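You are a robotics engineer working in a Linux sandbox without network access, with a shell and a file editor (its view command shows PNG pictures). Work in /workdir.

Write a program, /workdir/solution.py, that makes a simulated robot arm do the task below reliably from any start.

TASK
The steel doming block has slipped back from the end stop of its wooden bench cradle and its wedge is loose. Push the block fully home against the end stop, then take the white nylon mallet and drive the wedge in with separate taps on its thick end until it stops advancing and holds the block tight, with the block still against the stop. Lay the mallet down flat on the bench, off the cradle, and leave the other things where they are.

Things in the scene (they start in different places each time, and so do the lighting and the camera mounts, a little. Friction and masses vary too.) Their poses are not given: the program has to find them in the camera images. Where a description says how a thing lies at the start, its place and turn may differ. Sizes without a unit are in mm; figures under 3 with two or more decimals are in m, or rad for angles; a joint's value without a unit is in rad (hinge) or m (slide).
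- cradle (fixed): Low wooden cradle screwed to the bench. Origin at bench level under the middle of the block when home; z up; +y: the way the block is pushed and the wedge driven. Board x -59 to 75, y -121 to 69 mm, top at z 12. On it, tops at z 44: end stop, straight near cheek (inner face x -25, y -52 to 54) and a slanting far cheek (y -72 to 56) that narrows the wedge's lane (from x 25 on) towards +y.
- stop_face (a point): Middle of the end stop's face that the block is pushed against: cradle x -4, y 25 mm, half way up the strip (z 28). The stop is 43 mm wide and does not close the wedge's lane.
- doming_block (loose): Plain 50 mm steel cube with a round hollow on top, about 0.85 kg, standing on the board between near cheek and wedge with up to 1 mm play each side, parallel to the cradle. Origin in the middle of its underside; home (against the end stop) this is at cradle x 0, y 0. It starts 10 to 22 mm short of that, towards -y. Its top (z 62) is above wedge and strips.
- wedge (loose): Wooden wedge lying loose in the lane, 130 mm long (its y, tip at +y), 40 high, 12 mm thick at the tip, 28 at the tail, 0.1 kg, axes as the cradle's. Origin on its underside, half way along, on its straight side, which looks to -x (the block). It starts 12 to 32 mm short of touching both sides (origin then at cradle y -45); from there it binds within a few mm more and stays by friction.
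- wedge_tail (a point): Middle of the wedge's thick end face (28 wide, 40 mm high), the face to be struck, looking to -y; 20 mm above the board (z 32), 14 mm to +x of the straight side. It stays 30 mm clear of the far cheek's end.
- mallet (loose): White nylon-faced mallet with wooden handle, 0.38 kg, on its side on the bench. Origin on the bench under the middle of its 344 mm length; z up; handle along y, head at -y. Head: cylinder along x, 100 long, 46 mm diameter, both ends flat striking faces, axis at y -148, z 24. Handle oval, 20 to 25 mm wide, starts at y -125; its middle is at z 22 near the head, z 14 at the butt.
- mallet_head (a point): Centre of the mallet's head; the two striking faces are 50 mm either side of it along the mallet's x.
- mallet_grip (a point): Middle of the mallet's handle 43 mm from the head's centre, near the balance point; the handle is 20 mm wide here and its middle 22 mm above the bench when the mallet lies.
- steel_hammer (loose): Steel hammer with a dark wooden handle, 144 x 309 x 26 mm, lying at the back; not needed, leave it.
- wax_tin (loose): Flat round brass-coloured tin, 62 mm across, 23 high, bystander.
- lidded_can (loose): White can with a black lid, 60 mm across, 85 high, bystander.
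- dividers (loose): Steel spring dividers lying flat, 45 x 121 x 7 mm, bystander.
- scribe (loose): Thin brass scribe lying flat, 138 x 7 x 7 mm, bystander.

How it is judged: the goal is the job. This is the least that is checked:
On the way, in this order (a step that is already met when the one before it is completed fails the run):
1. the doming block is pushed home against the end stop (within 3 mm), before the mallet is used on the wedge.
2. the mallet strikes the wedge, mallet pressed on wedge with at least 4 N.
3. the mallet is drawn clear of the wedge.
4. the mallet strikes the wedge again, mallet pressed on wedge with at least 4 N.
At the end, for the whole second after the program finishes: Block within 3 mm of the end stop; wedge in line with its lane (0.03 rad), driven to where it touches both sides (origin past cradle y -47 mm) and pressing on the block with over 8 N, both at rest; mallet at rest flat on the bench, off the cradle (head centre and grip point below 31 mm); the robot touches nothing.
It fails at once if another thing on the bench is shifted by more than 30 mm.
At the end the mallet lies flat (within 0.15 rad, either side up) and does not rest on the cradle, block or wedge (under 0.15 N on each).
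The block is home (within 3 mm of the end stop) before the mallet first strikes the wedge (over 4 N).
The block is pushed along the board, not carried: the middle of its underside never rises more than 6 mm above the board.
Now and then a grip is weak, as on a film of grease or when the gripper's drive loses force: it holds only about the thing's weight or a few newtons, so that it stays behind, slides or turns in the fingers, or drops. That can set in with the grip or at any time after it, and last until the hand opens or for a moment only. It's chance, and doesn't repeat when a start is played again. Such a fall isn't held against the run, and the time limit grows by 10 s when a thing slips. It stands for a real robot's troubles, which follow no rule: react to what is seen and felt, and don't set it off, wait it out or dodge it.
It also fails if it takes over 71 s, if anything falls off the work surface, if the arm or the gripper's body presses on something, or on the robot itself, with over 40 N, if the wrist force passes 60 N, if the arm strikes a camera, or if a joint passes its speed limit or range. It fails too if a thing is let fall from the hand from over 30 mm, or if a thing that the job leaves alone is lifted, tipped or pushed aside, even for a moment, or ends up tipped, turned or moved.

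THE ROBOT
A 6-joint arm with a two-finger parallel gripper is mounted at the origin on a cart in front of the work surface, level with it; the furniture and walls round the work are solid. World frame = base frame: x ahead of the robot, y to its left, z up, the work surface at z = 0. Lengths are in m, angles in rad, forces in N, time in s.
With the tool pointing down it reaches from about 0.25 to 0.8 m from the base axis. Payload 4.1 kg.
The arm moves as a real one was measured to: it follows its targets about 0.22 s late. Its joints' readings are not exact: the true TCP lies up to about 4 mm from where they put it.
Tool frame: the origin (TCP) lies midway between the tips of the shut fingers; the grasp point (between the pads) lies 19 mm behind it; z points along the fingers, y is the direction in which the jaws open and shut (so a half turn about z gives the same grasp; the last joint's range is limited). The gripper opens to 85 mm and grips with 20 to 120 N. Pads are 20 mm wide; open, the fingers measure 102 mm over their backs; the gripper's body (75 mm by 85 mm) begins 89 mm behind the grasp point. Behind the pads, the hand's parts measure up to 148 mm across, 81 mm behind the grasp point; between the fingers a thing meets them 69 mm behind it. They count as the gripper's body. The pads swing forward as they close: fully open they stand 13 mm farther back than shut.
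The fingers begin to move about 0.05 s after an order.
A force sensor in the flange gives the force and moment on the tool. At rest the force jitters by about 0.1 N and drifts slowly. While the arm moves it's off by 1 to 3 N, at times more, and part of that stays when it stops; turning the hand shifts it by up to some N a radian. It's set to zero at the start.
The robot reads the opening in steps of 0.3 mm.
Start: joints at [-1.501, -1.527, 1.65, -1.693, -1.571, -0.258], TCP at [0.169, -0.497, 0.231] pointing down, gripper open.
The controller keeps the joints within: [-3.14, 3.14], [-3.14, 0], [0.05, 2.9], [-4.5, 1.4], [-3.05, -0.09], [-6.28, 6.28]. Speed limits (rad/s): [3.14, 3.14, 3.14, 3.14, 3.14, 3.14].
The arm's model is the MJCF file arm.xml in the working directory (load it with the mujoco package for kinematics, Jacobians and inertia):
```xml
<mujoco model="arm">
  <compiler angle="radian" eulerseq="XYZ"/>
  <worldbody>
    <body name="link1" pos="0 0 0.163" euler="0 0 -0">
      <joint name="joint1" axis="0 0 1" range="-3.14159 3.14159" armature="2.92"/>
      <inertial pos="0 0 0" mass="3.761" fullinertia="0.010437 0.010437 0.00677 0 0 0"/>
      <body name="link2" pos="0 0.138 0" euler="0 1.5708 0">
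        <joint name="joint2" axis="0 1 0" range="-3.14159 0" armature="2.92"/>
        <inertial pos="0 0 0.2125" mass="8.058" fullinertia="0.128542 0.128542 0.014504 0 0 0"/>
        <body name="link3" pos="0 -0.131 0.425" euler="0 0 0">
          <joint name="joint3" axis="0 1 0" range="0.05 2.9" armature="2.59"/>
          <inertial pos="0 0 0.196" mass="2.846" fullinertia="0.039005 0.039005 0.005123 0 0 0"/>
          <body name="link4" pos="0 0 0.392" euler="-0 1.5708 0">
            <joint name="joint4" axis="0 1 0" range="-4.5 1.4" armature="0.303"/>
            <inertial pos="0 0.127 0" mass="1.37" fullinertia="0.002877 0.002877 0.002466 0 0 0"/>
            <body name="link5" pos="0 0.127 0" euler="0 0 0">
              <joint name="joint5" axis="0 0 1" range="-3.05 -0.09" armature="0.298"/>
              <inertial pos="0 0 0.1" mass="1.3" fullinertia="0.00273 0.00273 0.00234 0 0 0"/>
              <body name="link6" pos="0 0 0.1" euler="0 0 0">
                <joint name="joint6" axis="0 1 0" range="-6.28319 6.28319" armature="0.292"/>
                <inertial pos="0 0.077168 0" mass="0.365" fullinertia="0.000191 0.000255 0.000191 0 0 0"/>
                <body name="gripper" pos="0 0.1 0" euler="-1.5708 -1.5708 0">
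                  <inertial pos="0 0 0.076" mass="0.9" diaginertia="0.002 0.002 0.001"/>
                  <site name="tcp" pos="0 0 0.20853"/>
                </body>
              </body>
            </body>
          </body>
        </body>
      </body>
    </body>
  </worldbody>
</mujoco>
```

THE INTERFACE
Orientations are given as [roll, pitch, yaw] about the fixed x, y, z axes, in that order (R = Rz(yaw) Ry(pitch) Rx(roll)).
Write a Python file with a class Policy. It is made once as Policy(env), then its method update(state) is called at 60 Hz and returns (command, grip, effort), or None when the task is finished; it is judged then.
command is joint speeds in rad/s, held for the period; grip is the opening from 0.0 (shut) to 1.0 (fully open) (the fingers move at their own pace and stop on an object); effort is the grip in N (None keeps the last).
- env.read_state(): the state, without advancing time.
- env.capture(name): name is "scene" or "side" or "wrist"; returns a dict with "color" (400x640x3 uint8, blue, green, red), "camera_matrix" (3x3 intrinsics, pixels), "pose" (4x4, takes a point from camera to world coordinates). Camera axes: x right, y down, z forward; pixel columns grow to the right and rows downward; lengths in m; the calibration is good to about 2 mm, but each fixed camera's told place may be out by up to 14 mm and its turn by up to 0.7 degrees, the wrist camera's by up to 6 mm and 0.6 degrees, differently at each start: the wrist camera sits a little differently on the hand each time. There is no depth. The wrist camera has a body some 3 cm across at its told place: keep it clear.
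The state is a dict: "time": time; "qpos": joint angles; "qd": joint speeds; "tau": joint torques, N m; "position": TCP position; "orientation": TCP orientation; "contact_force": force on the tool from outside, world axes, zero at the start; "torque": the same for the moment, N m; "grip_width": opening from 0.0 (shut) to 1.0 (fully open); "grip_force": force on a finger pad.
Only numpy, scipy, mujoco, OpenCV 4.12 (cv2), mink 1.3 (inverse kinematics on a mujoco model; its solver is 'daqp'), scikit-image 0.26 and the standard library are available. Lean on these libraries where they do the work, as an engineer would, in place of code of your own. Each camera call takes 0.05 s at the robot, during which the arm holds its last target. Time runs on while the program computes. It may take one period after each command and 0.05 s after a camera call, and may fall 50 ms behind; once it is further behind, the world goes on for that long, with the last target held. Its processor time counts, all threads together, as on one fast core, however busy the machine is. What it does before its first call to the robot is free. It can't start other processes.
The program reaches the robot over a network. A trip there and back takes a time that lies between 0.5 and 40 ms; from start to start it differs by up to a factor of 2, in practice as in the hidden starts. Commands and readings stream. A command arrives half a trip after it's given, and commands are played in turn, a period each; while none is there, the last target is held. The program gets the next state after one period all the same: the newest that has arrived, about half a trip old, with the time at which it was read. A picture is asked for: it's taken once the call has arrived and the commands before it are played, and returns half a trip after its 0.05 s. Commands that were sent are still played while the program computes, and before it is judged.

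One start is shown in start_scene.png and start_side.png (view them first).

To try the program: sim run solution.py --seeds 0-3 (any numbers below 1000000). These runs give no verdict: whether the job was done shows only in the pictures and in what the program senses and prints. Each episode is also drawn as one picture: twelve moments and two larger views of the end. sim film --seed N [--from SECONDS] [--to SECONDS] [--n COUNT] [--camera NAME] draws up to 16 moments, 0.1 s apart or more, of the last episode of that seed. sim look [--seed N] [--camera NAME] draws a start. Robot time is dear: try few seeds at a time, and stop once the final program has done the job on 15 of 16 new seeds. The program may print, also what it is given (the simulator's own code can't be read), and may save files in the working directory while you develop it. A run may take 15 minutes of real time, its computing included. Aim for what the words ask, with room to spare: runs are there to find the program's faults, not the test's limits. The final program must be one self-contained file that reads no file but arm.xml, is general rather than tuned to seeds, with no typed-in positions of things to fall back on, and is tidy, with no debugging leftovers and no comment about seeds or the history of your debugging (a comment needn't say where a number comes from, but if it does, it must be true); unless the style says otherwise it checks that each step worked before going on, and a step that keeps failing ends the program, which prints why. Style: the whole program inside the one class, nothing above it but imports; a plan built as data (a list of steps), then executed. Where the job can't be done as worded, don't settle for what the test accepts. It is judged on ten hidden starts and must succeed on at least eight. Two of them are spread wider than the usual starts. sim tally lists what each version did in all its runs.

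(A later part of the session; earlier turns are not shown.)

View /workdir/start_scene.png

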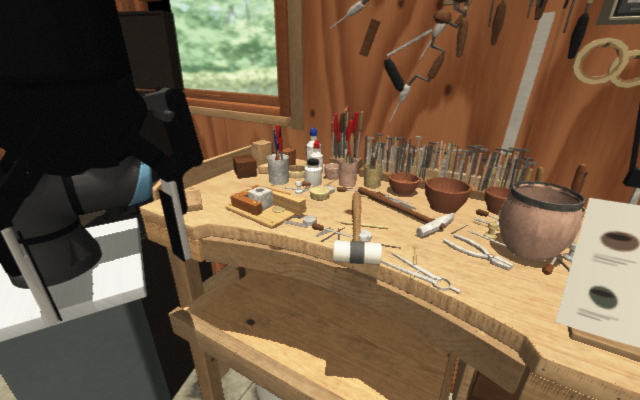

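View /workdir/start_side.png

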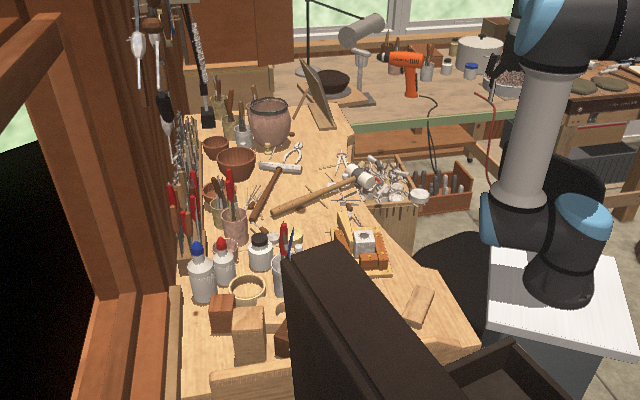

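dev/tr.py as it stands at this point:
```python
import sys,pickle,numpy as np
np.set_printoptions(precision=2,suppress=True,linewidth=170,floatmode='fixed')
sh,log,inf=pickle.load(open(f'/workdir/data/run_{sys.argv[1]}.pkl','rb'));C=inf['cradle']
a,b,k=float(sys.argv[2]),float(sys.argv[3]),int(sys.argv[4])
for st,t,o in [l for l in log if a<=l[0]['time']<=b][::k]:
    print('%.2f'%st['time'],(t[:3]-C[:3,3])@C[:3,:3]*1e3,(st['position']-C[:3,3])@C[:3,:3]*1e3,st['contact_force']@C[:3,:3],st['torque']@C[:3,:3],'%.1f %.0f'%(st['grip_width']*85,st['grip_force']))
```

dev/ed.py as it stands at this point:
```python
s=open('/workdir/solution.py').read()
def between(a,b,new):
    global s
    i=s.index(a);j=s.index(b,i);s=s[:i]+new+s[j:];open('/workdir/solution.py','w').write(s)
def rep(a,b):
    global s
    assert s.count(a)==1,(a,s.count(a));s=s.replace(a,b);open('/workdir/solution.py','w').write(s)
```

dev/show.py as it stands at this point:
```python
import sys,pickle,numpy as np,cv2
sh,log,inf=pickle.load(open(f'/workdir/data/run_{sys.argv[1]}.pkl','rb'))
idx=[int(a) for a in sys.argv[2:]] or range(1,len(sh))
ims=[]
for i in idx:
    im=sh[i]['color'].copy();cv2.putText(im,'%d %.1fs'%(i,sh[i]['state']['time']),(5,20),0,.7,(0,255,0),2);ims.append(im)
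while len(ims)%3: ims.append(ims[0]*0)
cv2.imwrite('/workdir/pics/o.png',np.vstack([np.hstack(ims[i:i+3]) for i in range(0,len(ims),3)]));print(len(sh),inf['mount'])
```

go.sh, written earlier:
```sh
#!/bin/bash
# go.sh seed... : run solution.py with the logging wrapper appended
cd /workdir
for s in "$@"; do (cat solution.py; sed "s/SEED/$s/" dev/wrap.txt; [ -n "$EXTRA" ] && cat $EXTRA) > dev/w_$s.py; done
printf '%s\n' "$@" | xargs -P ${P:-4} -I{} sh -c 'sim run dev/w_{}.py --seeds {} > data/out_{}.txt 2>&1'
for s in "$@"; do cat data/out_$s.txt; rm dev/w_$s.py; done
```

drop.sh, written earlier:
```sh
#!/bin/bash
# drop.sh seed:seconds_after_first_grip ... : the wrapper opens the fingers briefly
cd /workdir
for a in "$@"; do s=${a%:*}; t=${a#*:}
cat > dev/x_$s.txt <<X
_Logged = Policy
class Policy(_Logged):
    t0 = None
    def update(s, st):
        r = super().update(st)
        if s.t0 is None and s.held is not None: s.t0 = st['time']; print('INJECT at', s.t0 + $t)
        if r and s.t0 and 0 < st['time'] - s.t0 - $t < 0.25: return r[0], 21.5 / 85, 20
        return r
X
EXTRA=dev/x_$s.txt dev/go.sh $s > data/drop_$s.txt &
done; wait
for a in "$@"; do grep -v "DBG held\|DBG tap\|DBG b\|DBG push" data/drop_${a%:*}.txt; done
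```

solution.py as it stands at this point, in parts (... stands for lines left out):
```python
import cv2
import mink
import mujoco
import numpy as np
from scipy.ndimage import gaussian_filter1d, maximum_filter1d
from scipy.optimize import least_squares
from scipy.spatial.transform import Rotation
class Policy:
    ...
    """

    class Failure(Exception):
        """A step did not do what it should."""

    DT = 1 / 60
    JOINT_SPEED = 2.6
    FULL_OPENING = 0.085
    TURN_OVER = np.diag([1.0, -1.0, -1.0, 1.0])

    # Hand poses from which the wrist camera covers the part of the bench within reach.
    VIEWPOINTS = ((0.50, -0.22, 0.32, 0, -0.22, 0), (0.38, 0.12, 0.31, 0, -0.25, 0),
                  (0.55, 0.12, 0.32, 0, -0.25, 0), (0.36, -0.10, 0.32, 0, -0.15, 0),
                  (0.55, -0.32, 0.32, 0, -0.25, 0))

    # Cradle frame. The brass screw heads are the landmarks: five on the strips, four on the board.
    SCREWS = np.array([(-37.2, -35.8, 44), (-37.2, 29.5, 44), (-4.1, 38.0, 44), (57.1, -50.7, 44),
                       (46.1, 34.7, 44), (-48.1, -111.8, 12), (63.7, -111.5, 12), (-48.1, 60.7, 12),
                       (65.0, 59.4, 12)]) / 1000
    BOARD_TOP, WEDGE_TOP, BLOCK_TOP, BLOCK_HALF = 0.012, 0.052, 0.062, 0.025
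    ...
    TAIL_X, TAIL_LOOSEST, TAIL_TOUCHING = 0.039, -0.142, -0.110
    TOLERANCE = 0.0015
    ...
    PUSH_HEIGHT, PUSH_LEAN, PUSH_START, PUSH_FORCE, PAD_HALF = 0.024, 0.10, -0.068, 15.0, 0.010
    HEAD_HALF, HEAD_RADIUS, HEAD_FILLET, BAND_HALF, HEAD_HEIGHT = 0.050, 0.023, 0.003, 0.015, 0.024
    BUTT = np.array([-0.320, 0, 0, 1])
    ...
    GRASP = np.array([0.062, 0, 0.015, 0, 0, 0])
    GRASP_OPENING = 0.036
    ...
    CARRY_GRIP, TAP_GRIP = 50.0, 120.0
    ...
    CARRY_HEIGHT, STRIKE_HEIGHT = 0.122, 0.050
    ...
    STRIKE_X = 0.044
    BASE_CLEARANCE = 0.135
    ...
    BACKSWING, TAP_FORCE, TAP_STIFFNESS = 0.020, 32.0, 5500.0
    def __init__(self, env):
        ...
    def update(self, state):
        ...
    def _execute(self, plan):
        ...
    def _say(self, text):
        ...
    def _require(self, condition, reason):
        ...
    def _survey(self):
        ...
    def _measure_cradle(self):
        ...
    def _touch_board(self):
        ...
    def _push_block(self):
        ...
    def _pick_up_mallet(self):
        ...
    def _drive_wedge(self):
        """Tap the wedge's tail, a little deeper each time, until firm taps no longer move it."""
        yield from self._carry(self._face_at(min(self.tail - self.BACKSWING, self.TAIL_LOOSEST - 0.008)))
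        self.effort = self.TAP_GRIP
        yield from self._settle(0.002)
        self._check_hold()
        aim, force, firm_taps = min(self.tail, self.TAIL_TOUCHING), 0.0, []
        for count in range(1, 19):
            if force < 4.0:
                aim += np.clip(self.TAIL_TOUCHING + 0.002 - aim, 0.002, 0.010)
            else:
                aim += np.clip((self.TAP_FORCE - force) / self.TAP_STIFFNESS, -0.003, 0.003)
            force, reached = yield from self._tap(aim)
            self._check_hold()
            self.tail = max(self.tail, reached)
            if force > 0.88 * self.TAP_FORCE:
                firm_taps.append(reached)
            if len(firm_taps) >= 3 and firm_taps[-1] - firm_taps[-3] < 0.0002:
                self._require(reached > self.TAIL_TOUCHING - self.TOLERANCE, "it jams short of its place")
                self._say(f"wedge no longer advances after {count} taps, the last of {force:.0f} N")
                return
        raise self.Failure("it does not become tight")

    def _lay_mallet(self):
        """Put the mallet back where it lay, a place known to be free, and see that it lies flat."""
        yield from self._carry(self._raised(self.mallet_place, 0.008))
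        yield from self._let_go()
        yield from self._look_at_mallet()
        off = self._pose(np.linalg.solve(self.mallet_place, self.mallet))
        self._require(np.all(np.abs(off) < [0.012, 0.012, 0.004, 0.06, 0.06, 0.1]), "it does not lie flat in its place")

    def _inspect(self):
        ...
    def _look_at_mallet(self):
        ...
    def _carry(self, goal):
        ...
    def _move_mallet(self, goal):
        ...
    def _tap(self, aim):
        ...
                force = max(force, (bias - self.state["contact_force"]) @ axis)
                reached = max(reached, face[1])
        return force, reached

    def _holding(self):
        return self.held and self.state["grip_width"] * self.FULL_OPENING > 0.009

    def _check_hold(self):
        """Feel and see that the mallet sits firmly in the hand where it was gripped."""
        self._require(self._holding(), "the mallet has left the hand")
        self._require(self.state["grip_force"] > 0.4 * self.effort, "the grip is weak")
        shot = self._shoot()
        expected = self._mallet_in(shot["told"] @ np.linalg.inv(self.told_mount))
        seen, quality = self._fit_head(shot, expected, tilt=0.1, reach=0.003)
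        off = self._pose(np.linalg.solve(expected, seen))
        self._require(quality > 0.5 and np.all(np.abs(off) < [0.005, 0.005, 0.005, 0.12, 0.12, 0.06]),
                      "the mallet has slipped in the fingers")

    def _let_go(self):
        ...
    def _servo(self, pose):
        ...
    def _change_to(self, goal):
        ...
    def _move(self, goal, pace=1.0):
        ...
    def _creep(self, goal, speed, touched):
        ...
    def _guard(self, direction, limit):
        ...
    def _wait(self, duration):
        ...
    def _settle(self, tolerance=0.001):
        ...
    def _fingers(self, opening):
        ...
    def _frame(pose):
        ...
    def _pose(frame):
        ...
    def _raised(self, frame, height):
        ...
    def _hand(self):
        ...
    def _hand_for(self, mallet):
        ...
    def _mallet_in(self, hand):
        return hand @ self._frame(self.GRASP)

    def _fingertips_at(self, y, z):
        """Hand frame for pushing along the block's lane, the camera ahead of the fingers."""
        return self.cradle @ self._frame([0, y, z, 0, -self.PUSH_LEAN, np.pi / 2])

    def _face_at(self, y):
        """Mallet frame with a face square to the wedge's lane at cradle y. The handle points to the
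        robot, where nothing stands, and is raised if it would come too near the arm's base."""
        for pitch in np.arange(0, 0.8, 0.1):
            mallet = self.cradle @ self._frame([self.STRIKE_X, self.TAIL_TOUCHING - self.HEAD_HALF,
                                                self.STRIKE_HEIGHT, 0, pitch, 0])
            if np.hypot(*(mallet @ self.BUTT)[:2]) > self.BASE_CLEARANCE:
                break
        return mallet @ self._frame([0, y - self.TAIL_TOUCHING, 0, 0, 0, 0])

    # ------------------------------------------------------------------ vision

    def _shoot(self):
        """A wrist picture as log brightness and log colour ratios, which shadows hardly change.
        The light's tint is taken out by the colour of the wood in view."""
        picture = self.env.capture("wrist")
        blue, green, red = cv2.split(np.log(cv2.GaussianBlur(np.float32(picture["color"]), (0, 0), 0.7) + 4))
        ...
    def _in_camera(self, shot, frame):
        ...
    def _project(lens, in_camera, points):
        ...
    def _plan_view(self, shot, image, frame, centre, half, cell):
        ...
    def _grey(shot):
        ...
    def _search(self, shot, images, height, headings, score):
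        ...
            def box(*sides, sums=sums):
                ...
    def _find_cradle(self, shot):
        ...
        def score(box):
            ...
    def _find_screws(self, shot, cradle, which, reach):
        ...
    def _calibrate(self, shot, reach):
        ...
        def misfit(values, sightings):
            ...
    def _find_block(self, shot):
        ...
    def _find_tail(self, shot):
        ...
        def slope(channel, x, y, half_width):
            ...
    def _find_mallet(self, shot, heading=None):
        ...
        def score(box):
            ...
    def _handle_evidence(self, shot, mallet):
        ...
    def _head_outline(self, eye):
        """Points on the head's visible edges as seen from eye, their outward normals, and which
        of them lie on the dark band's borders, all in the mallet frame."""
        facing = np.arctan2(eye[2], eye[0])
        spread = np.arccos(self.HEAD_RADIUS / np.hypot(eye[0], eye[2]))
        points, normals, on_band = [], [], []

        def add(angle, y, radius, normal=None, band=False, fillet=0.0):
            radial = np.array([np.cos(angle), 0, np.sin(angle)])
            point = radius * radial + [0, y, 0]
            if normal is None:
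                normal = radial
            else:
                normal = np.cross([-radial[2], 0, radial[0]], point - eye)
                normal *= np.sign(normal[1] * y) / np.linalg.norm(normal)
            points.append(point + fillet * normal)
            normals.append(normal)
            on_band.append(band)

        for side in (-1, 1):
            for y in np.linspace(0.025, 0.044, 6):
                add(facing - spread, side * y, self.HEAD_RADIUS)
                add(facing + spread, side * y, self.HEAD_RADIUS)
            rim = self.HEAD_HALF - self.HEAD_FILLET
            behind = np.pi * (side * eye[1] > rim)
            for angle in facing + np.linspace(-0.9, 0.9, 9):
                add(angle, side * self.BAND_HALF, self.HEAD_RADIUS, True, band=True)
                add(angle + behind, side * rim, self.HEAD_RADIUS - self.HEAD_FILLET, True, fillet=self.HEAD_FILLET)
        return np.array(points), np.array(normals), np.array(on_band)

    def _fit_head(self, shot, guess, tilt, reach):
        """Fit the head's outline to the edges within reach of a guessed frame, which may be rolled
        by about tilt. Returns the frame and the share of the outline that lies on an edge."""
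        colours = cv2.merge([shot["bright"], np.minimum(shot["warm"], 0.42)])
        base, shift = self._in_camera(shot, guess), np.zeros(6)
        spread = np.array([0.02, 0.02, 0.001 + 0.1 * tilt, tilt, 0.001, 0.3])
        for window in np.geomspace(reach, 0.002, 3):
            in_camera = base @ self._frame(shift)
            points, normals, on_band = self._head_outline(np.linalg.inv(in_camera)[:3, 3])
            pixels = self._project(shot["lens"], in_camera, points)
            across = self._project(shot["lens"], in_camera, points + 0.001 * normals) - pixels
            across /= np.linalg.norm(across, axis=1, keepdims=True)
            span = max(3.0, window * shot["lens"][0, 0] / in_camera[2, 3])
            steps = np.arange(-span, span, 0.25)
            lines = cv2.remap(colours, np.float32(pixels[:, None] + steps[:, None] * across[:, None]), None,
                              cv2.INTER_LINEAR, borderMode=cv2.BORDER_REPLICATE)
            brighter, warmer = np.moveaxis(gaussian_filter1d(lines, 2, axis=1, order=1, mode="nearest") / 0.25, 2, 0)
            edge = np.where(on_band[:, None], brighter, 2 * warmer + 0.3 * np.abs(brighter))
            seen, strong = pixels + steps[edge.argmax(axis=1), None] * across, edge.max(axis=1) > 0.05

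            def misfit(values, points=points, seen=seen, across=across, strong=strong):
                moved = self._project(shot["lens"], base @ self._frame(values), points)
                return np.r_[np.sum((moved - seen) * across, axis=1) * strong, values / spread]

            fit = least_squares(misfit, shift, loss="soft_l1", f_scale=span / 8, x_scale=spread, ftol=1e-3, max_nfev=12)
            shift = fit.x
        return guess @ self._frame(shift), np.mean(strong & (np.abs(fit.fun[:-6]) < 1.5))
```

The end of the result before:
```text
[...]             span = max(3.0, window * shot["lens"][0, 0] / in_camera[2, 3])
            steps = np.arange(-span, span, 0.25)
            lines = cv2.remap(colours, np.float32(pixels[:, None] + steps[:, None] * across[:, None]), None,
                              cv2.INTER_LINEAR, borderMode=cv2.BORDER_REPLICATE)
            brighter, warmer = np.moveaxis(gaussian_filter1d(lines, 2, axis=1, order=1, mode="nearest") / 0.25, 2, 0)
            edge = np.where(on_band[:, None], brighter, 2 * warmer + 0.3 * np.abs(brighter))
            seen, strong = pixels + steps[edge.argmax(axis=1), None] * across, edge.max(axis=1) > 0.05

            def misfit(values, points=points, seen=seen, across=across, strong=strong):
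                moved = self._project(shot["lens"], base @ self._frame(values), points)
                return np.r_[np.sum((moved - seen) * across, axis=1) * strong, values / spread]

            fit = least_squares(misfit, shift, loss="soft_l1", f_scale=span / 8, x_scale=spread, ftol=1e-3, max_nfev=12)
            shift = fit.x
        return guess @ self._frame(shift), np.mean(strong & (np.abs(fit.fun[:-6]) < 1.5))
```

```bash
cd /workdir; python dev/tr.py 9 29.3 29.85 2; echo; python dev/tr.py 17 27.2 27.8 2; grep "DBG held" data/out_17.txt data/out_15.txt | cut -d: -f2; python dev/tr.py 15 15.4 17.2 8
```

```text
29.31 [ -17.91 -150.56   34.99] [ -18.05 -169.01   34.71] [-1.41  3.57 -5.05] [-0.13 -0.09 -0.05] 11.1 120
29.34 [ -17.91 -150.41   34.99] [ -18.03 -166.12   34.72] [-1.66  3.80 -4.25] [-0.04 -0.08 -0.04] 11.1 120
29.38 [ -17.91 -150.41   34.99] [ -18.02 -163.25   34.73] [-0.50  3.50 -3.84] [ 0.00 -0.08 -0.04] 11.1 120
29.41 [ -17.91 -150.41   34.99] [ -18.02 -160.59   34.73] [-0.25  4.45 -4.41] [ 0.05 -0.08 -0.04] 11.1 120
29.44 [ -17.91 -150.41   34.99] [ -18.12 -158.77   34.81] [-4.19 -7.48 -4.67] [-3.41  0.77 -0.45] 11.1 120
29.48 [ -17.91 -150.41   34.99] [ -18.26 -157.85   35.03] [ -6.39 -15.85  -5.14] [-5.84  1.48 -0.64] 11.1 121
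29.51 [ -17.91 -151.01   34.99] [ -18.42 -157.31   35.25] [ -9.12 -21.23  -4.99] [-7.43  2.16 -0.76] 11.1 121
29.54 [ -17.91 -152.76   34.99] [ -18.62 -156.81   35.37] [-10.73 -24.77  -4.33] [-8.38  2.66 -0.85] 11.1 121
29.57 [ -17.91 -155.52   34.99] [ -18.74 -156.43   35.46] [-10.97 -27.43  -3.99] [-9.08  2.80 -0.94] 11.1 121
29.61 [ -17.91 -159.06   34.99] [ -18.77 -156.19   35.55] [-10.49 -28.02  -3.51] [-9.24  2.72 -1.01] 11.1 121
29.64 [ -17.90 -163.11   34.99] [ -18.75 -156.19   35.60] [ -9.94 -27.23  -3.83] [-9.00  2.61 -1.00] 11.1 121
29.68 [ -17.90 -167.32   34.99] [ -18.72 -156.51   35.60] [ -8.85 -23.51  -3.60] [-8.02  2.13 -0.92] 11.1 120
29.71 [ -17.90 -171.37   34.99] [ -18.55 -157.06   35.57] [ -5.59 -17.20  -3.71] [-6.19  1.15 -0.80] 11.1 120
29.74 [ -17.90 -174.91   34.99] [ -18.26 -157.88   35.48] [-1.84 -7.76 -3.06] [-3.62  0.00 -0.61] 10.8 120
29.77 [ -17.89 -177.67   34.99] [ -17.96 -158.96   35.33] [ 0.17  1.76 -3.28] [-0.93 -0.41 -0.32] 10.8 120
29.81 [ -17.89 -179.42   34.99] [ -17.96 -160.51   35.05] [-1.50  5.73 -4.50] [ 0.13 -0.08  0.08] 10.8 120
29.84 [ -17.89 -180.02   34.99] [ -18.03 -162.82   34.86] [-1.81  5.27 -4.05] [ 0.07 -0.08 -0.10] 10.8 120

27.20 [ -17.98 -153.24   34.97] [ -18.15 -171.83   34.75] [-2.13 -2.89 -3.32] [-0.03 -0.12 -0.06] 10.8 127
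27.23 [ -17.98 -152.63   34.97] [ -18.13 -169.22   34.75] [-2.08 -3.44 -3.80] [ 0.06 -0.12 -0.04] 10.8 127
27.27 [ -17.98 -152.63   34.97] [ -18.12 -166.49   34.75] [-2.15 -2.65 -3.63] [ 0.07 -0.13 -0.06] 10.8 127
27.30 [ -17.98 -152.63   34.97] [ -18.12 -163.84   34.75] [-1.94 -2.28 -3.67] [ 0.13 -0.11 -0.03] 10.8 127
27.33 [ -17.98 -152.63   34.97] [ -18.12 -161.46   34.75] [-2.50 -1.87 -3.69] [ 0.17 -0.12 -0.06] 10.8 127
27.37 [ -17.98 -152.63   34.97] [ -18.18 -159.78   34.78] [ -4.34 -12.49  -3.06] [-3.10  0.71 -0.39] 10.8 127
27.40 [ -17.98 -152.78   34.97] [ -18.33 -159.06   34.83] [ -7.06 -21.85  -2.24] [-5.74  1.47 -0.61] 10.8 127
27.43 [ -17.98 -153.99   34.97] [ -18.49 -158.61   34.88] [ -9.53 -27.24  -1.65] [-7.41  2.20 -0.77] 10.8 127
27.47 [ -17.98 -156.28   34.97] [ -18.63 -158.26   34.90] [-10.98 -31.41  -1.59] [-8.67  2.70 -0.88] 10.8 127
27.50 [ -17.98 -159.48   34.97] [ -18.72 -158.01   34.92] [-11.98 -33.65  -0.95] [-9.42  2.91 -0.96] 10.8 128
27.53 [ -17.98 -163.28   34.97] [ -18.77 -157.95   34.94] [-11.67 -34.21  -0.96] [-9.53  2.86 -1.00] 10.8 128
27.57 [ -17.98 -167.35   34.97] [ -18.75 -158.16   34.95] [-10.75 -31.47  -1.13] [-8.80  2.52 -0.94] 10.8 127
27.60 [ -17.98 -171.33   34.97] [ -18.65 -158.56   34.96] [ -8.27 -26.00  -1.79] [-7.14  1.77 -0.84] 10.8 127
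27.63 [ -17.98 -174.86   34.97] [ -18.44 -159.23   34.98] [ -4.28 -17.10  -2.99] [-4.54  0.67 -0.62] 10.8 127
27.67 [ -17.98 -177.64   34.97] [ -18.17 -160.12   34.97] [ 0.01 -5.16 -3.64] [-1.12 -0.53 -0.32] 10.8 127
27.70 [ -17.98 -179.41   34.97] [ -18.07 -161.37   34.89] [-1.92 -0.41 -3.26] [ 0.26 -0.12  0.04] 10.8 127
27.73 [ -17.98 -180.02   34.97] [ -18.11 -163.54   34.80] [-1.96 -1.16 -2.83] [ 0.11 -0.10 -0.04] 10.8 127
27.77 [ -17.98 -180.02   34.97] [ -18.12 -166.13   34.77] [-1.87 -1.57 -3.14] [ 0.02 -0.10 -0.04] 10.8 127
27.80 [ -17.98 -180.02   34.97] [ -18.11 -168.72   34.77] [-1.75 -2.06 -2.37] [-0.05 -0.12 -0.05] 10.8 127
     17.4 s  DBG held [1.0, 0.2, -1.3, -7.3, 0.0, -1.6] 0.92 16.5 51
     18.2 s  DBG held [1.0, 0.3, -1.2, -6.0, 0.0, -2.9] 0.93 16.5 51
     20.9 s  DBG held [1.1, 0.2, -1.7, -5.1, 0.0, -5.8] 0.95 10.8 126
     21.9 s  DBG held [1.0, 0.2, -1.4, -2.8, 0.0, -6.3] 0.95 10.8 127
     22.8 s  DBG held [1.1, 0.1, -1.5, -7.0, 0.0, -4.9] 0.93 10.8 127
     23.8 s  DBG held [1.0, 0.0, -1.3, -13.1, 0.0, -5.4] 0.92 10.8 127
     24.8 s  DBG held [1.0, 0.1, -1.4, -11.2, 0.0, -6.2] 0.93 10.8 127
     25.8 s  DBG held [1.0, 0.1, -1.4, -12.5, 0.0, -6.0] 0.93 10.8 127
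     26.9 s  DBG held [1.0, 0.1, -1.4, -11.3, 0.0, -6.5] 0.93 10.8 127
     27.9 s  DBG held [1.0, 0.1, -1.4, -11.6, 0.0, -6.1] 0.93 10.8 127
     28.7 s  DBG held [1.1, 0.1, -1.9, -10.2, 0.0, -5.1] 0.97 10.8 127
     21.2 s  DBG held [1.0, 0.1, -0.7, 3.3, -0.0, -9.2] 0.90 16.5 51
     22.0 s  DBG held [0.8, 0.1, -0.9, 0.1, 0.0, -1.9] 0.88 16.5 51
     24.5 s  DBG held [0.7, 0.1, -1.2, -2.7, 0.0, -1.8] 1.00 11.1 126
     25.5 s  DBG held [0.8, 0.0, -1.0, -1.5, 0.0, -2.5] 0.95 11.1 126
     26.5 s  DBG held [0.7, -0.0, -1.0, -2.3, 0.0, -3.2] 0.95 11.1 126
     27.4 s  DBG held [0.7, 0.0, -1.0, -1.9, 0.0, -2.5] 0.93 11.1 126
     28.4 s  DBG held [0.7, 0.0, -1.0, -3.1, 0.0, -2.5] 0.93 11.1 126
     29.4 s  DBG held [0.7, 0.0, -1.0, -3.1, 0.0, -2.7] 0.93 11.1 126
     35.5 s  DBG held [-0.8, -0.1, -3.2, 2.7, 0.0, -1.8] 0.93 15.9 49
     36.3 s  DBG held [-0.7, -0.1, -3.3, 2.1, 0.0, -1.5] 1.00 15.9 49
     37.8 s  DBG held [-0.7, -0.0, -3.9, 2.5, 0.0, -2.1] 1.00 9.4 127
     38.9 s  DBG held [-0.8, -0.1, -3.7, -0.3, 0.0, -2.8] 0.92 9.4 127
     39.9 s  DBG held [-0.8, -0.1, -3.7, 0.8, 0.0, -1.9] 0.92 9.4 127
     40.9 s  DBG held [-0.8, -0.1, -3.7, 1.0, 0.0, -2.5] 0.92 9.4 127
     41.9 s  DBG held [-0.8, -0.1, -3.7, 0.6, 0.0, -2.5] 0.92 9.4 127
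     43.0 s  DBG held [-0.8, -0.1, -3.7, 0.5, 0.0, -1.9] 0.92 9.4 127
     44.0 s  DBG held [-0.8, -0.1, -3.7, 1.2, 0.0, -2.2] 0.92 9.4 127
     45.0 s  DBG held [-0.8, -0.1, -3.7, 1.5, 0.0, -2.4] 0.92 9.4 127
     45.8 s  DBG held [-0.7, -0.3, -3.2, -10.0, 0.0, -1.0] 0.95 9.4 127
15.40 [  59.79 -365.78    8.19] [  59.79 -365.77    8.42] [-3.80 -3.14  1.15] [ 0.04 -0.28  0.16] 20.2 1
15.53 [  59.79 -365.78    8.19] [  59.97 -365.91    8.72] [-4.77 -1.86  6.52] [0.56 0.17 0.14] 16.5 52
15.67 [  59.79 -365.78   11.12] [  59.94 -365.88    8.61] [-2.99 -3.49 -0.70] [ 0.02 -0.33  0.15] 19.2 14
15.80 [  59.79 -365.79   20.78] [  59.80 -365.66    9.57] [-3.34 -3.07 -0.71] [ 0.11 -0.34  0.16] 19.6 9
15.93 [  59.79 -365.80   27.85] [  59.80 -365.66   15.26] [-3.59 -3.42 -0.44] [ 0.15 -0.27  0.15] 19.2 11
16.07 [  59.79 -365.80   28.19] [  59.83 -365.78   22.45] [-3.96 -2.63  1.21] [ 0.14 -0.14  0.14] 18.9 11
16.20 [  59.79 -365.80   27.99] [  59.91 -366.29   26.97] [-6.25 -2.61  9.01] [0.21 0.64 0.15] 15.5 12
16.33 [  59.79 -365.80   28.20] [  59.98 -366.92   29.21] [-9.82 -2.38 18.82] [0.33 1.82 0.15] 10.8 12
16.47 [  59.79 -365.80   28.20] [  59.80 -365.89   28.15] [-4.15 -3.13  0.04] [ 0.09 -0.13  0.17] 26.3 0
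16.60 [  59.79 -365.80   28.20] [  59.79 -365.81   28.13] [-4.95 -3.50  0.06] [ 0.09 -0.13  0.17] 36.1 0
16.73 [  59.78 -365.80   33.57] [  59.79 -365.79   28.19] [-4.43 -3.35  0.14] [ 0.08 -0.13  0.16] 36.1 0
16.87 [  59.78 -365.82   53.64] [  59.67 -365.68   30.72] [-3.70 -3.54 -0.67] [ 0.08 -0.11  0.14] 36.1 0
17.00 [  59.77 -365.83   76.52] [  59.71 -365.74   42.42] [-4.21 -3.25  0.08] [ 0.08 -0.12  0.15] 36.1 0
17.13 [  59.77 -365.84   88.00] [  59.93 -366.01   61.26] [-3.24 -3.21  0.07] [ 0.09 -0.12  0.14] 36.1 0
```

```bash
cd /workdir; PYTHONPATH=dev python - <<'E'
from ed import *
between("        aim, force, firm_taps =","            if force < 4.0",'''        aim, slant, force, firm_taps = min(self.tail, self.TAIL_TOUCHING), 0.0, 0.0, []
        for count in range(1, 19):
''')
rep('''            force, reached = yield from self._tap(aim)
            self._check_hold()
''','''            force, sideways, reached = yield from self._tap(aim, slant)
            self._check_hold()
            if force > 8.0:  # the arm yields askew, which would work the handle through the fingers
                slant = np.clip(slant - 0.35 * sideways / force, -0.2, 0.2)
''')
between("    def _tap","    def _check_hold",'''    def _tap(self, aim, slant):
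        """One stroke to cradle y = aim and back, at a slant (x per y) to the lane. Returns the peak
        force along the lane, the force across it at that moment, and the y that the face reached."""
        strike, clear = (self._hand_for(self._face_at(y, slant))
                         for y in (aim, min(aim, self.TAIL_TOUCHING) - self.BACKSWING))
        bias, forces, reached = self.state["contact_force"], [], []
        for part in (self._move(strike), self._wait(0.15), self._move(clear), self._wait(0.12)):
            for speeds in part:
                yield speeds
                forces.append((bias - self.state["contact_force"]) @ self.cradle[:3, :3])
                reached.append(np.linalg.solve(self.cradle, self._mallet_in(self._hand()))[1, 3] + self.HEAD_HALF)
        sideways, peak, _ = max(forces, key=lambda force: force[1])
        return peak, sideways, max(reached)

    def _holding(self):
        """Whether the fingers, allowing for their give, are shut on something as thick as the handle."""
        thickness = self.state["grip_width"] * self.FULL_OPENING + self.state["grip_force"] * self.FINGER_GIVE
        return self.held and thickness > 0.014

''')
rep("    FULL_OPENING = 0.085\n","    FULL_OPENING = 0.085\n    FINGER_GIVE = 7e-5  # m per N by which the opening reads too small\n")
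rep("sits firmly in the hand where it was gripped.","sits firmly in the hand; returns how far it has slid lengthwise.")
rep('''[0.005, 0.005, 0.005, 0.12, 0.12, 0.06]),
                      "the mallet has slipped in the fingers")
''','''[0.008, 0.005, 0.005, 0.12, 0.12, 0.06]),
                      "the mallet has slipped in the fingers")
        return off[0]
''')
rep("        seen, quality = self._fit_head(shot, expected, tilt=0.1, reach=0.003)\n","        seen, quality = self._fit_head(shot, expected, tilt=0.1, reach=0.003)\n        if quality < 0.8:\n            seen, quality = max((seen, quality), self._fit_head(shot, expected, tilt=0.1, reach=0.008),\n                                key=lambda fit: fit[1])\n")
rep("        yield from self._carry(self._raised(self.mallet_place, 0.008))","        slid = self._check_hold()\n        yield from self._carry(self.mallet_place @ self._frame([-slid, 0, 0.008, 0, 0, 0]))")
between("    def _face_at","    # ------------------------------------------------------------------ vision",'''    def _face_at(self, y, slant=0.0):
        """Mallet frame with a face square to the wedge's lane at cradle y. The handle points to the
        robot, away from the things on the bench, and is raised if it would come too near the base."""
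        for pitch in np.arange(0, 0.8, 0.1):
            touching = np.array([self.STRIKE_X, self.TAIL_TOUCHING - self.HEAD_HALF, self.STRIKE_HEIGHT, 0, pitch, 0])
            if np.hypot(*(self.cradle @ self._frame(touching) @ self.BUTT)[:2]) > self.BASE_CLEARANCE:
                break
        return self.cradle @ self._frame(touching + (y - self.TAIL_TOUCHING) * np.array([slant, 1, 0, 0, 0, 0]))

''')
between("        points, normals, on_band = [], [], []","    def _fit_head",'''        rim, outline = self.HEAD_HALF - self.HEAD_FILLET, []

        def on_side(angle, y):
            radial = np.array([np.cos(angle), 0, np.sin(angle)])
            return self.HEAD_RADIUS * radial + [0, y, 0], radial

        def on_circle(angle, y, fillet):
            centre = (self.HEAD_RADIUS - fillet) * np.array([np.cos(angle), 0, np.sin(angle)]) + [0, y, 0]
            normal = np.cross([-np.sin(angle), 0, np.cos(angle)], centre - eye)
            normal *= np.sign(normal[1] * y) / np.linalg.norm(normal)
            return centre + fillet * normal, normal

        for side in (-1, 1):
            for y in side * np.linspace(0.025, 0.044, 6):
                outline += [(*on_side(facing - spread, y), False), (*on_side(facing + spread, y), False)]
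            behind = np.pi * (side * eye[1] > rim)
            for angle in facing + np.linspace(-0.9, 0.9, 9):
                outline += [(*on_circle(angle, side * self.BAND_HALF, 0.0), True),
                            (*on_circle(angle + behind, side * rim, self.HEAD_FILLET), False)]
        return [np.array(column) for column in zip(*outline)]

''')
s=open('dev/wrap.txt').read().replace("def _tap(s, aim)","def _tap(s, aim, sl)").replace("f, r = yield from super()._tap(aim)","f, x, r = yield from super()._tap(aim, sl)").replace("{f:.1f}'); return f, r","{f:.1f} side {x:.1f} slant {sl:.2f}'); return f, x, r");open('dev/wrap.txt','w').write(s)
E
(dev/go.sh 9 > data/n9.txt & dev/drop.sh 17:12.9; wait); cat data/n9.txt; grep "DBG tap" data/out_17.txt; awk 'length>120' solution.py
```

```text
seed 17: ran (63.97 s, 0.85 s of it while the program computed)
  peaks (forces smoothed over 0.04 s; joint_speed as a share of its limit): {'wrist_N': 31.64, 'joint_speed': 0.76}
  printed:
      5.2 s  block 12.0 mm from the stop, wedge at -26.7 mm from where it touches
    INJECT at 29.7667
     30.0 s  could not drive the wedge: the grip is weak
     38.4 s  could not drive the wedge: the mallet has slipped in the fingers
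     54.7 s  wedge no longer advances after 7 taps, the last of 33 N
     62.5 s  block 0.2 mm from the stop, wedge at +0.3 mm from where it touches
     62.5 s  done
seed 17 drawn, picture: /workdir/pics/film_28_17.png
1 run
seed 9: ran (40.03 s, 0.64 s of it while the program computed)
  peaks (forces smoothed over 0.04 s; joint_speed as a share of its limit): {'wrist_N': 31.31, 'joint_speed': 0.73}
  printed:
      5.2 s  block 19.7 mm from the stop, wedge at -26.7 mm from where it touches
     17.5 s  DBG held [0.7, -0.0, -0.8, -5.0, 0.0, -0.5] 0.95 16.5 51
     18.3 s  DBG held [0.7, -0.0, -0.8, -2.7, 0.0, -0.2] 0.97 16.5 51
     20.8 s  DBG held [0.6, -0.1, -1.1, -5.4, 0.0, -1.4] 0.90 11.1 126
     21.8 s  DBG tap -126.75 -128.66 1.2 side 0.2 slant 0.00
     21.8 s  DBG held [0.6, -0.1, -1.0, -3.7, 0.0, -1.4] 0.90 11.1 127
     22.8 s  DBG tap -116.75 -118.65 1.0 side 0.0 slant 0.00
     22.8 s  DBG held [0.6, -0.1, -1.1, -3.7, 0.0, -1.4] 0.93 11.1 127
     23.8 s  DBG tap -108.00 -110.17 2.4 side 0.7 slant 0.00
     23.8 s  DBG held [0.6, -0.1, -1.2, -4.8, 0.0, -1.8] 0.92 11.1 127
     24.8 s  DBG tap -106.00 -109.20 13.0 side 2.5 slant 0.00
     24.8 s  DBG held [0.6, -0.1, -1.2, -5.9, 0.0, -2.0] 0.92 11.1 127
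     25.8 s  DBG tap -103.00 -107.96 25.5 side 7.2 slant -0.07
     25.8 s  DBG held [0.6, -0.1, -1.1, -6.5, 0.0, -2.1] 0.92 11.1 127
     26.8 s  DBG tap -101.82 -107.38 28.6 side 4.2 slant -0.16
     26.8 s  DBG held [0.6, -0.1, -1.1, -6.0, 0.0, -2.0] 0.93 11.1 127
     27.8 s  DBG tap -101.20 -106.96 31.6 side 1.8 slant -0.20
     27.8 s  DBG held [0.6, -0.1, -1.1, -6.1, 0.0, -1.2] 0.92 11.1 127
     28.9 s  DBG tap -101.13 -106.88 30.4 side 1.1 slant -0.20
     28.9 s  DBG held [0.6, -0.1, -1.1, -7.2, 0.0, -1.2] 0.92 11.1 127
     29.9 s  DBG tap -100.84 -106.76 32.5 side 2.0 slant -0.20
     29.9 s  DBG held [0.6, -0.1, -1.2, -5.2, 0.0, -1.5] 0.93 11.1 127
     31.0 s  DBG tap -100.92 -106.78 32.4 side 1.9 slant -0.20
     31.0 s  DBG held [0.6, -0.1, -1.1, -7.5, 0.0, -1.2] 0.92 11.1 127
     31.0 s  wedge no longer advances after 10 taps, the last of 32 N
     31.0 s  DBG held [0.6, -0.1, -1.1, -5.4, 0.0, -2.2] 0.93 11.1 127
     31.8 s  DBG held [0.6, -0.2, -1.2, -9.5, 0.0, -1.4] 0.87 11.1 127
     38.6 s  block -0.0 mm from the stop, wedge at +0.0 mm from where it touches
     38.6 s  done
seed 9 drawn, picture: /workdir/pics/film_27_9.png
1 run
     21.9 s  DBG tap -126.75 -128.75 1.6 side -0.5 slant 0.00
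     22.9 s  DBG tap -116.75 -118.74 1.2 side -0.4 slant 0.00
     23.9 s  DBG tap -108.00 -110.46 4.9 side 0.3 slant 0.00
     24.9 s  DBG tap -105.00 -109.02 21.1 side 5.2 slant 0.00
     25.9 s  DBG tap -103.02 -108.14 29.8 side 9.3 slant -0.09
     26.9 s  DBG tap -102.62 -107.90 31.0 side 6.4 slant -0.19
     27.9 s  DBG tap -102.44 -107.75 31.5 side 5.1 slant -0.20
     28.9 s  DBG tap -102.35 -107.70 30.5 side 6.0 slant -0.20
     30.0 s  DBG tap -102.08 -107.58 32.9 side 4.8 slant -0.20
     38.4 s  DBG tap -108.00 -110.38 2.3 side 1.4 slant 0.00
     48.6 s  DBG tap -108.00 -110.40 2.3 side 1.4 slant 0.00
     49.6 s  DBG tap -106.00 -109.35 15.6 side 5.2 slant 0.00
     50.6 s  DBG tap -103.01 -108.10 31.2 side 9.3 slant -0.12
     51.6 s  DBG tap -102.86 -107.97 29.2 side 7.6 slant -0.20
     52.7 s  DBG tap -102.35 -107.72 31.9 side 4.8 slant -0.20
     53.7 s  DBG tap -102.33 -107.70 31.2 side 5.0 slant -0.20
     54.7 s  DBG tap -102.18 -107.64 32.8 side 4.8 slant -0.20
```

```bash
cd /workdir; sed -n '/30.0 s  could/,/48.6/p' data/out_17.txt; python dev/tr.py 17 33.5 38.5 12; python dev/show.py 17 $(python -c "
import pickle
sh=pickle.load(open('data/run_17.pkl','rb'))[0]
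print(*[min(range(len(sh)),key=lambda i:abs(sh[i]['state']['time']-t)) for t in (5.1,32,35,38.4,42,62.5)])")
```

View /workdir/pics/o.png

```text
     30.0 s  could not drive the wedge: the grip is weak
     35.1 s  DBG held [0.2, 0.2, -1.1, -14.3, 0.0, -1.9] 0.95 16.2 50
     35.9 s  DBG held [0.2, 0.2, -1.2, -12.1, 0.0, -3.6] 0.97 16.2 50
     37.3 s  DBG held [0.1, 0.2, -1.4, -12.9, 0.0, -3.8] 0.95 10.5 127
     38.4 s  DBG tap -108.00 -110.38 2.3 side 1.4 slant 0.00
     38.4 s  DBG held [-1.0, -0.2, -7.4, -17.9, 0.0, -10.2] 0.87 8.8 126
     38.4 s  could not drive the wedge: the mallet has slipped in the fingers
     45.3 s  DBG held [0.1, 0.3, -1.4, -11.8, 0.0, -2.3] 0.92 16.2 50
     46.1 s  DBG held [0.2, 0.3, -1.4, -11.0, 0.0, -1.7] 0.92 16.2 50
     47.5 s  DBG held [0.1, 0.2, -1.8, -13.2, 0.0, -2.8] 0.97 10.5 127
     48.6 s  DBG tap -108.00 -110.40 2.3 side 1.4 slant 0.00
33.51 [ -18.23 -180.68   18.01] [ -18.20 -180.68   22.63] [-1.72 -2.12  1.18] [ 0.05 -0.07 -0.03] 36.1 0
33.71 [ -18.24 -180.68   14.01] [ -18.21 -180.68   18.66] [-2.27 -1.57  1.17] [ 0.04 -0.12 -0.06] 36.1 0
33.91 [ -18.24 -180.68   10.01] [ -18.22 -180.69   14.66] [-1.23 -1.44  0.93] [ 0.02 -0.06 -0.02] 36.1 0
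34.11 [ -18.25 -180.68    9.35] [ -18.26 -180.67   10.97] [-1.65 -1.60  0.81] [ 0.03 -0.08 -0.04] 36.1 0
34.31 [ -18.25 -180.68    9.35] [ -18.25 -180.68    9.65] [-1.81 -2.14  1.13] [ 0.03 -0.08 -0.05] 25.3 0
34.51 [ -18.25 -180.68    9.35] [ -17.89 -180.83    9.83] [-4.87 -1.05 11.79] [0.25 0.77 0.02] 16.2 52
34.71 [ -18.22 -180.68   19.18] [ -18.23 -180.70   10.17] [-2.13 -1.41 -3.74] [ 0.02 -0.09 -0.08] 16.2 50
34.91 [ -18.20 -180.68   29.01] [ -18.46 -180.59   18.05] [-2.01 -2.58 -4.13] [ 0.06 -0.12 -0.05] 16.2 50
35.16 [ -18.20 -180.68   30.40] [ -18.34 -180.62   27.17] [-1.54 -1.28 -2.76] [ 0.03 -0.14 -0.07] 16.2 50
35.36 [ -18.16 -180.67   49.28] [ -18.53 -180.55   31.20] [-1.91 -1.75 -4.16] [ 0.05 -0.13 -0.05] 16.2 50
35.56 [ -18.09 -180.66   79.61] [ -18.33 -180.61   47.72] [-1.31 -1.07 -3.66] [ 0.03 -0.13 -0.05] 16.2 50
35.76 [ -18.04 -180.65  102.88] [ -17.89 -180.74   74.56] [-1.44 -1.73 -3.77] [ 0.06 -0.14 -0.04] 16.2 50
36.01 [ -18.01 -182.81  107.06] [ -17.87 -180.71  100.23] [-2.54 -1.94 -3.09] [ 0.09 -0.16 -0.08] 16.2 50
36.21 [ -17.86 -196.91  106.97] [ -18.09 -183.83  105.63] [-2.09 -1.00 -3.54] [ 0.11 -0.16 -0.07] 16.2 50
36.41 [ -17.83 -199.98  103.83] [ -18.02 -194.12  106.53] [-1.97 -2.03 -3.10] [-0.03 -0.13 -0.06] 16.2 50
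36.61 [ -17.88 -199.99   82.08] [ -17.91 -198.82  102.28] [-1.72 -1.53 -2.37] [-0.01 -0.10 -0.05] 16.2 50
36.81 [ -17.94 -200.00   52.96] [ -17.73 -199.84   83.69] [-1.96 -0.81 -2.38] [-0.00 -0.13 -0.06] 16.2 50
37.01 [ -17.98 -200.01   35.75] [ -17.82 -200.01   57.63] [-1.80 -2.17 -3.61] [ 0.06 -0.13 -0.02] 16.2 50
37.21 [ -17.98 -200.01   34.96] [ -18.18 -199.91   40.32] [-1.78 -1.36 -3.69] [ 0.02 -0.12 -0.03] 10.5 127
37.47 [ -17.98 -194.73   34.96] [ -18.22 -199.86   35.34] [-1.35 -2.28 -2.61] [ 0.00 -0.10 -0.04] 10.5 127
37.67 [ -17.98 -167.08   34.97] [ -18.14 -192.92   34.84] [-2.10 -2.88 -2.74] [-0.10 -0.12 -0.04] 10.5 127
37.87 [ -17.98 -158.01   34.97] [ -18.02 -171.79   34.76] [-1.56 -1.77 -3.20] [ 0.14 -0.10 -0.02] 10.5 127
38.07 [ -17.98 -164.59   34.97] [ -18.15 -160.74   34.76] [-2.26 -1.14 -3.31] [ 0.15 -0.12 -0.06] 10.5 127
38.27 [ -17.98 -180.01   34.97] [ -18.08 -165.65   34.82] [-0.29 -1.52  3.38] [ 0.08 -0.44 -0.06] 10.5 121
38 [-8.47152105e-05  2.47325210e-04  4.01039053e-03 -3.70805125e-03
 -4.64698585e-04 -6.31744861e-04]
```

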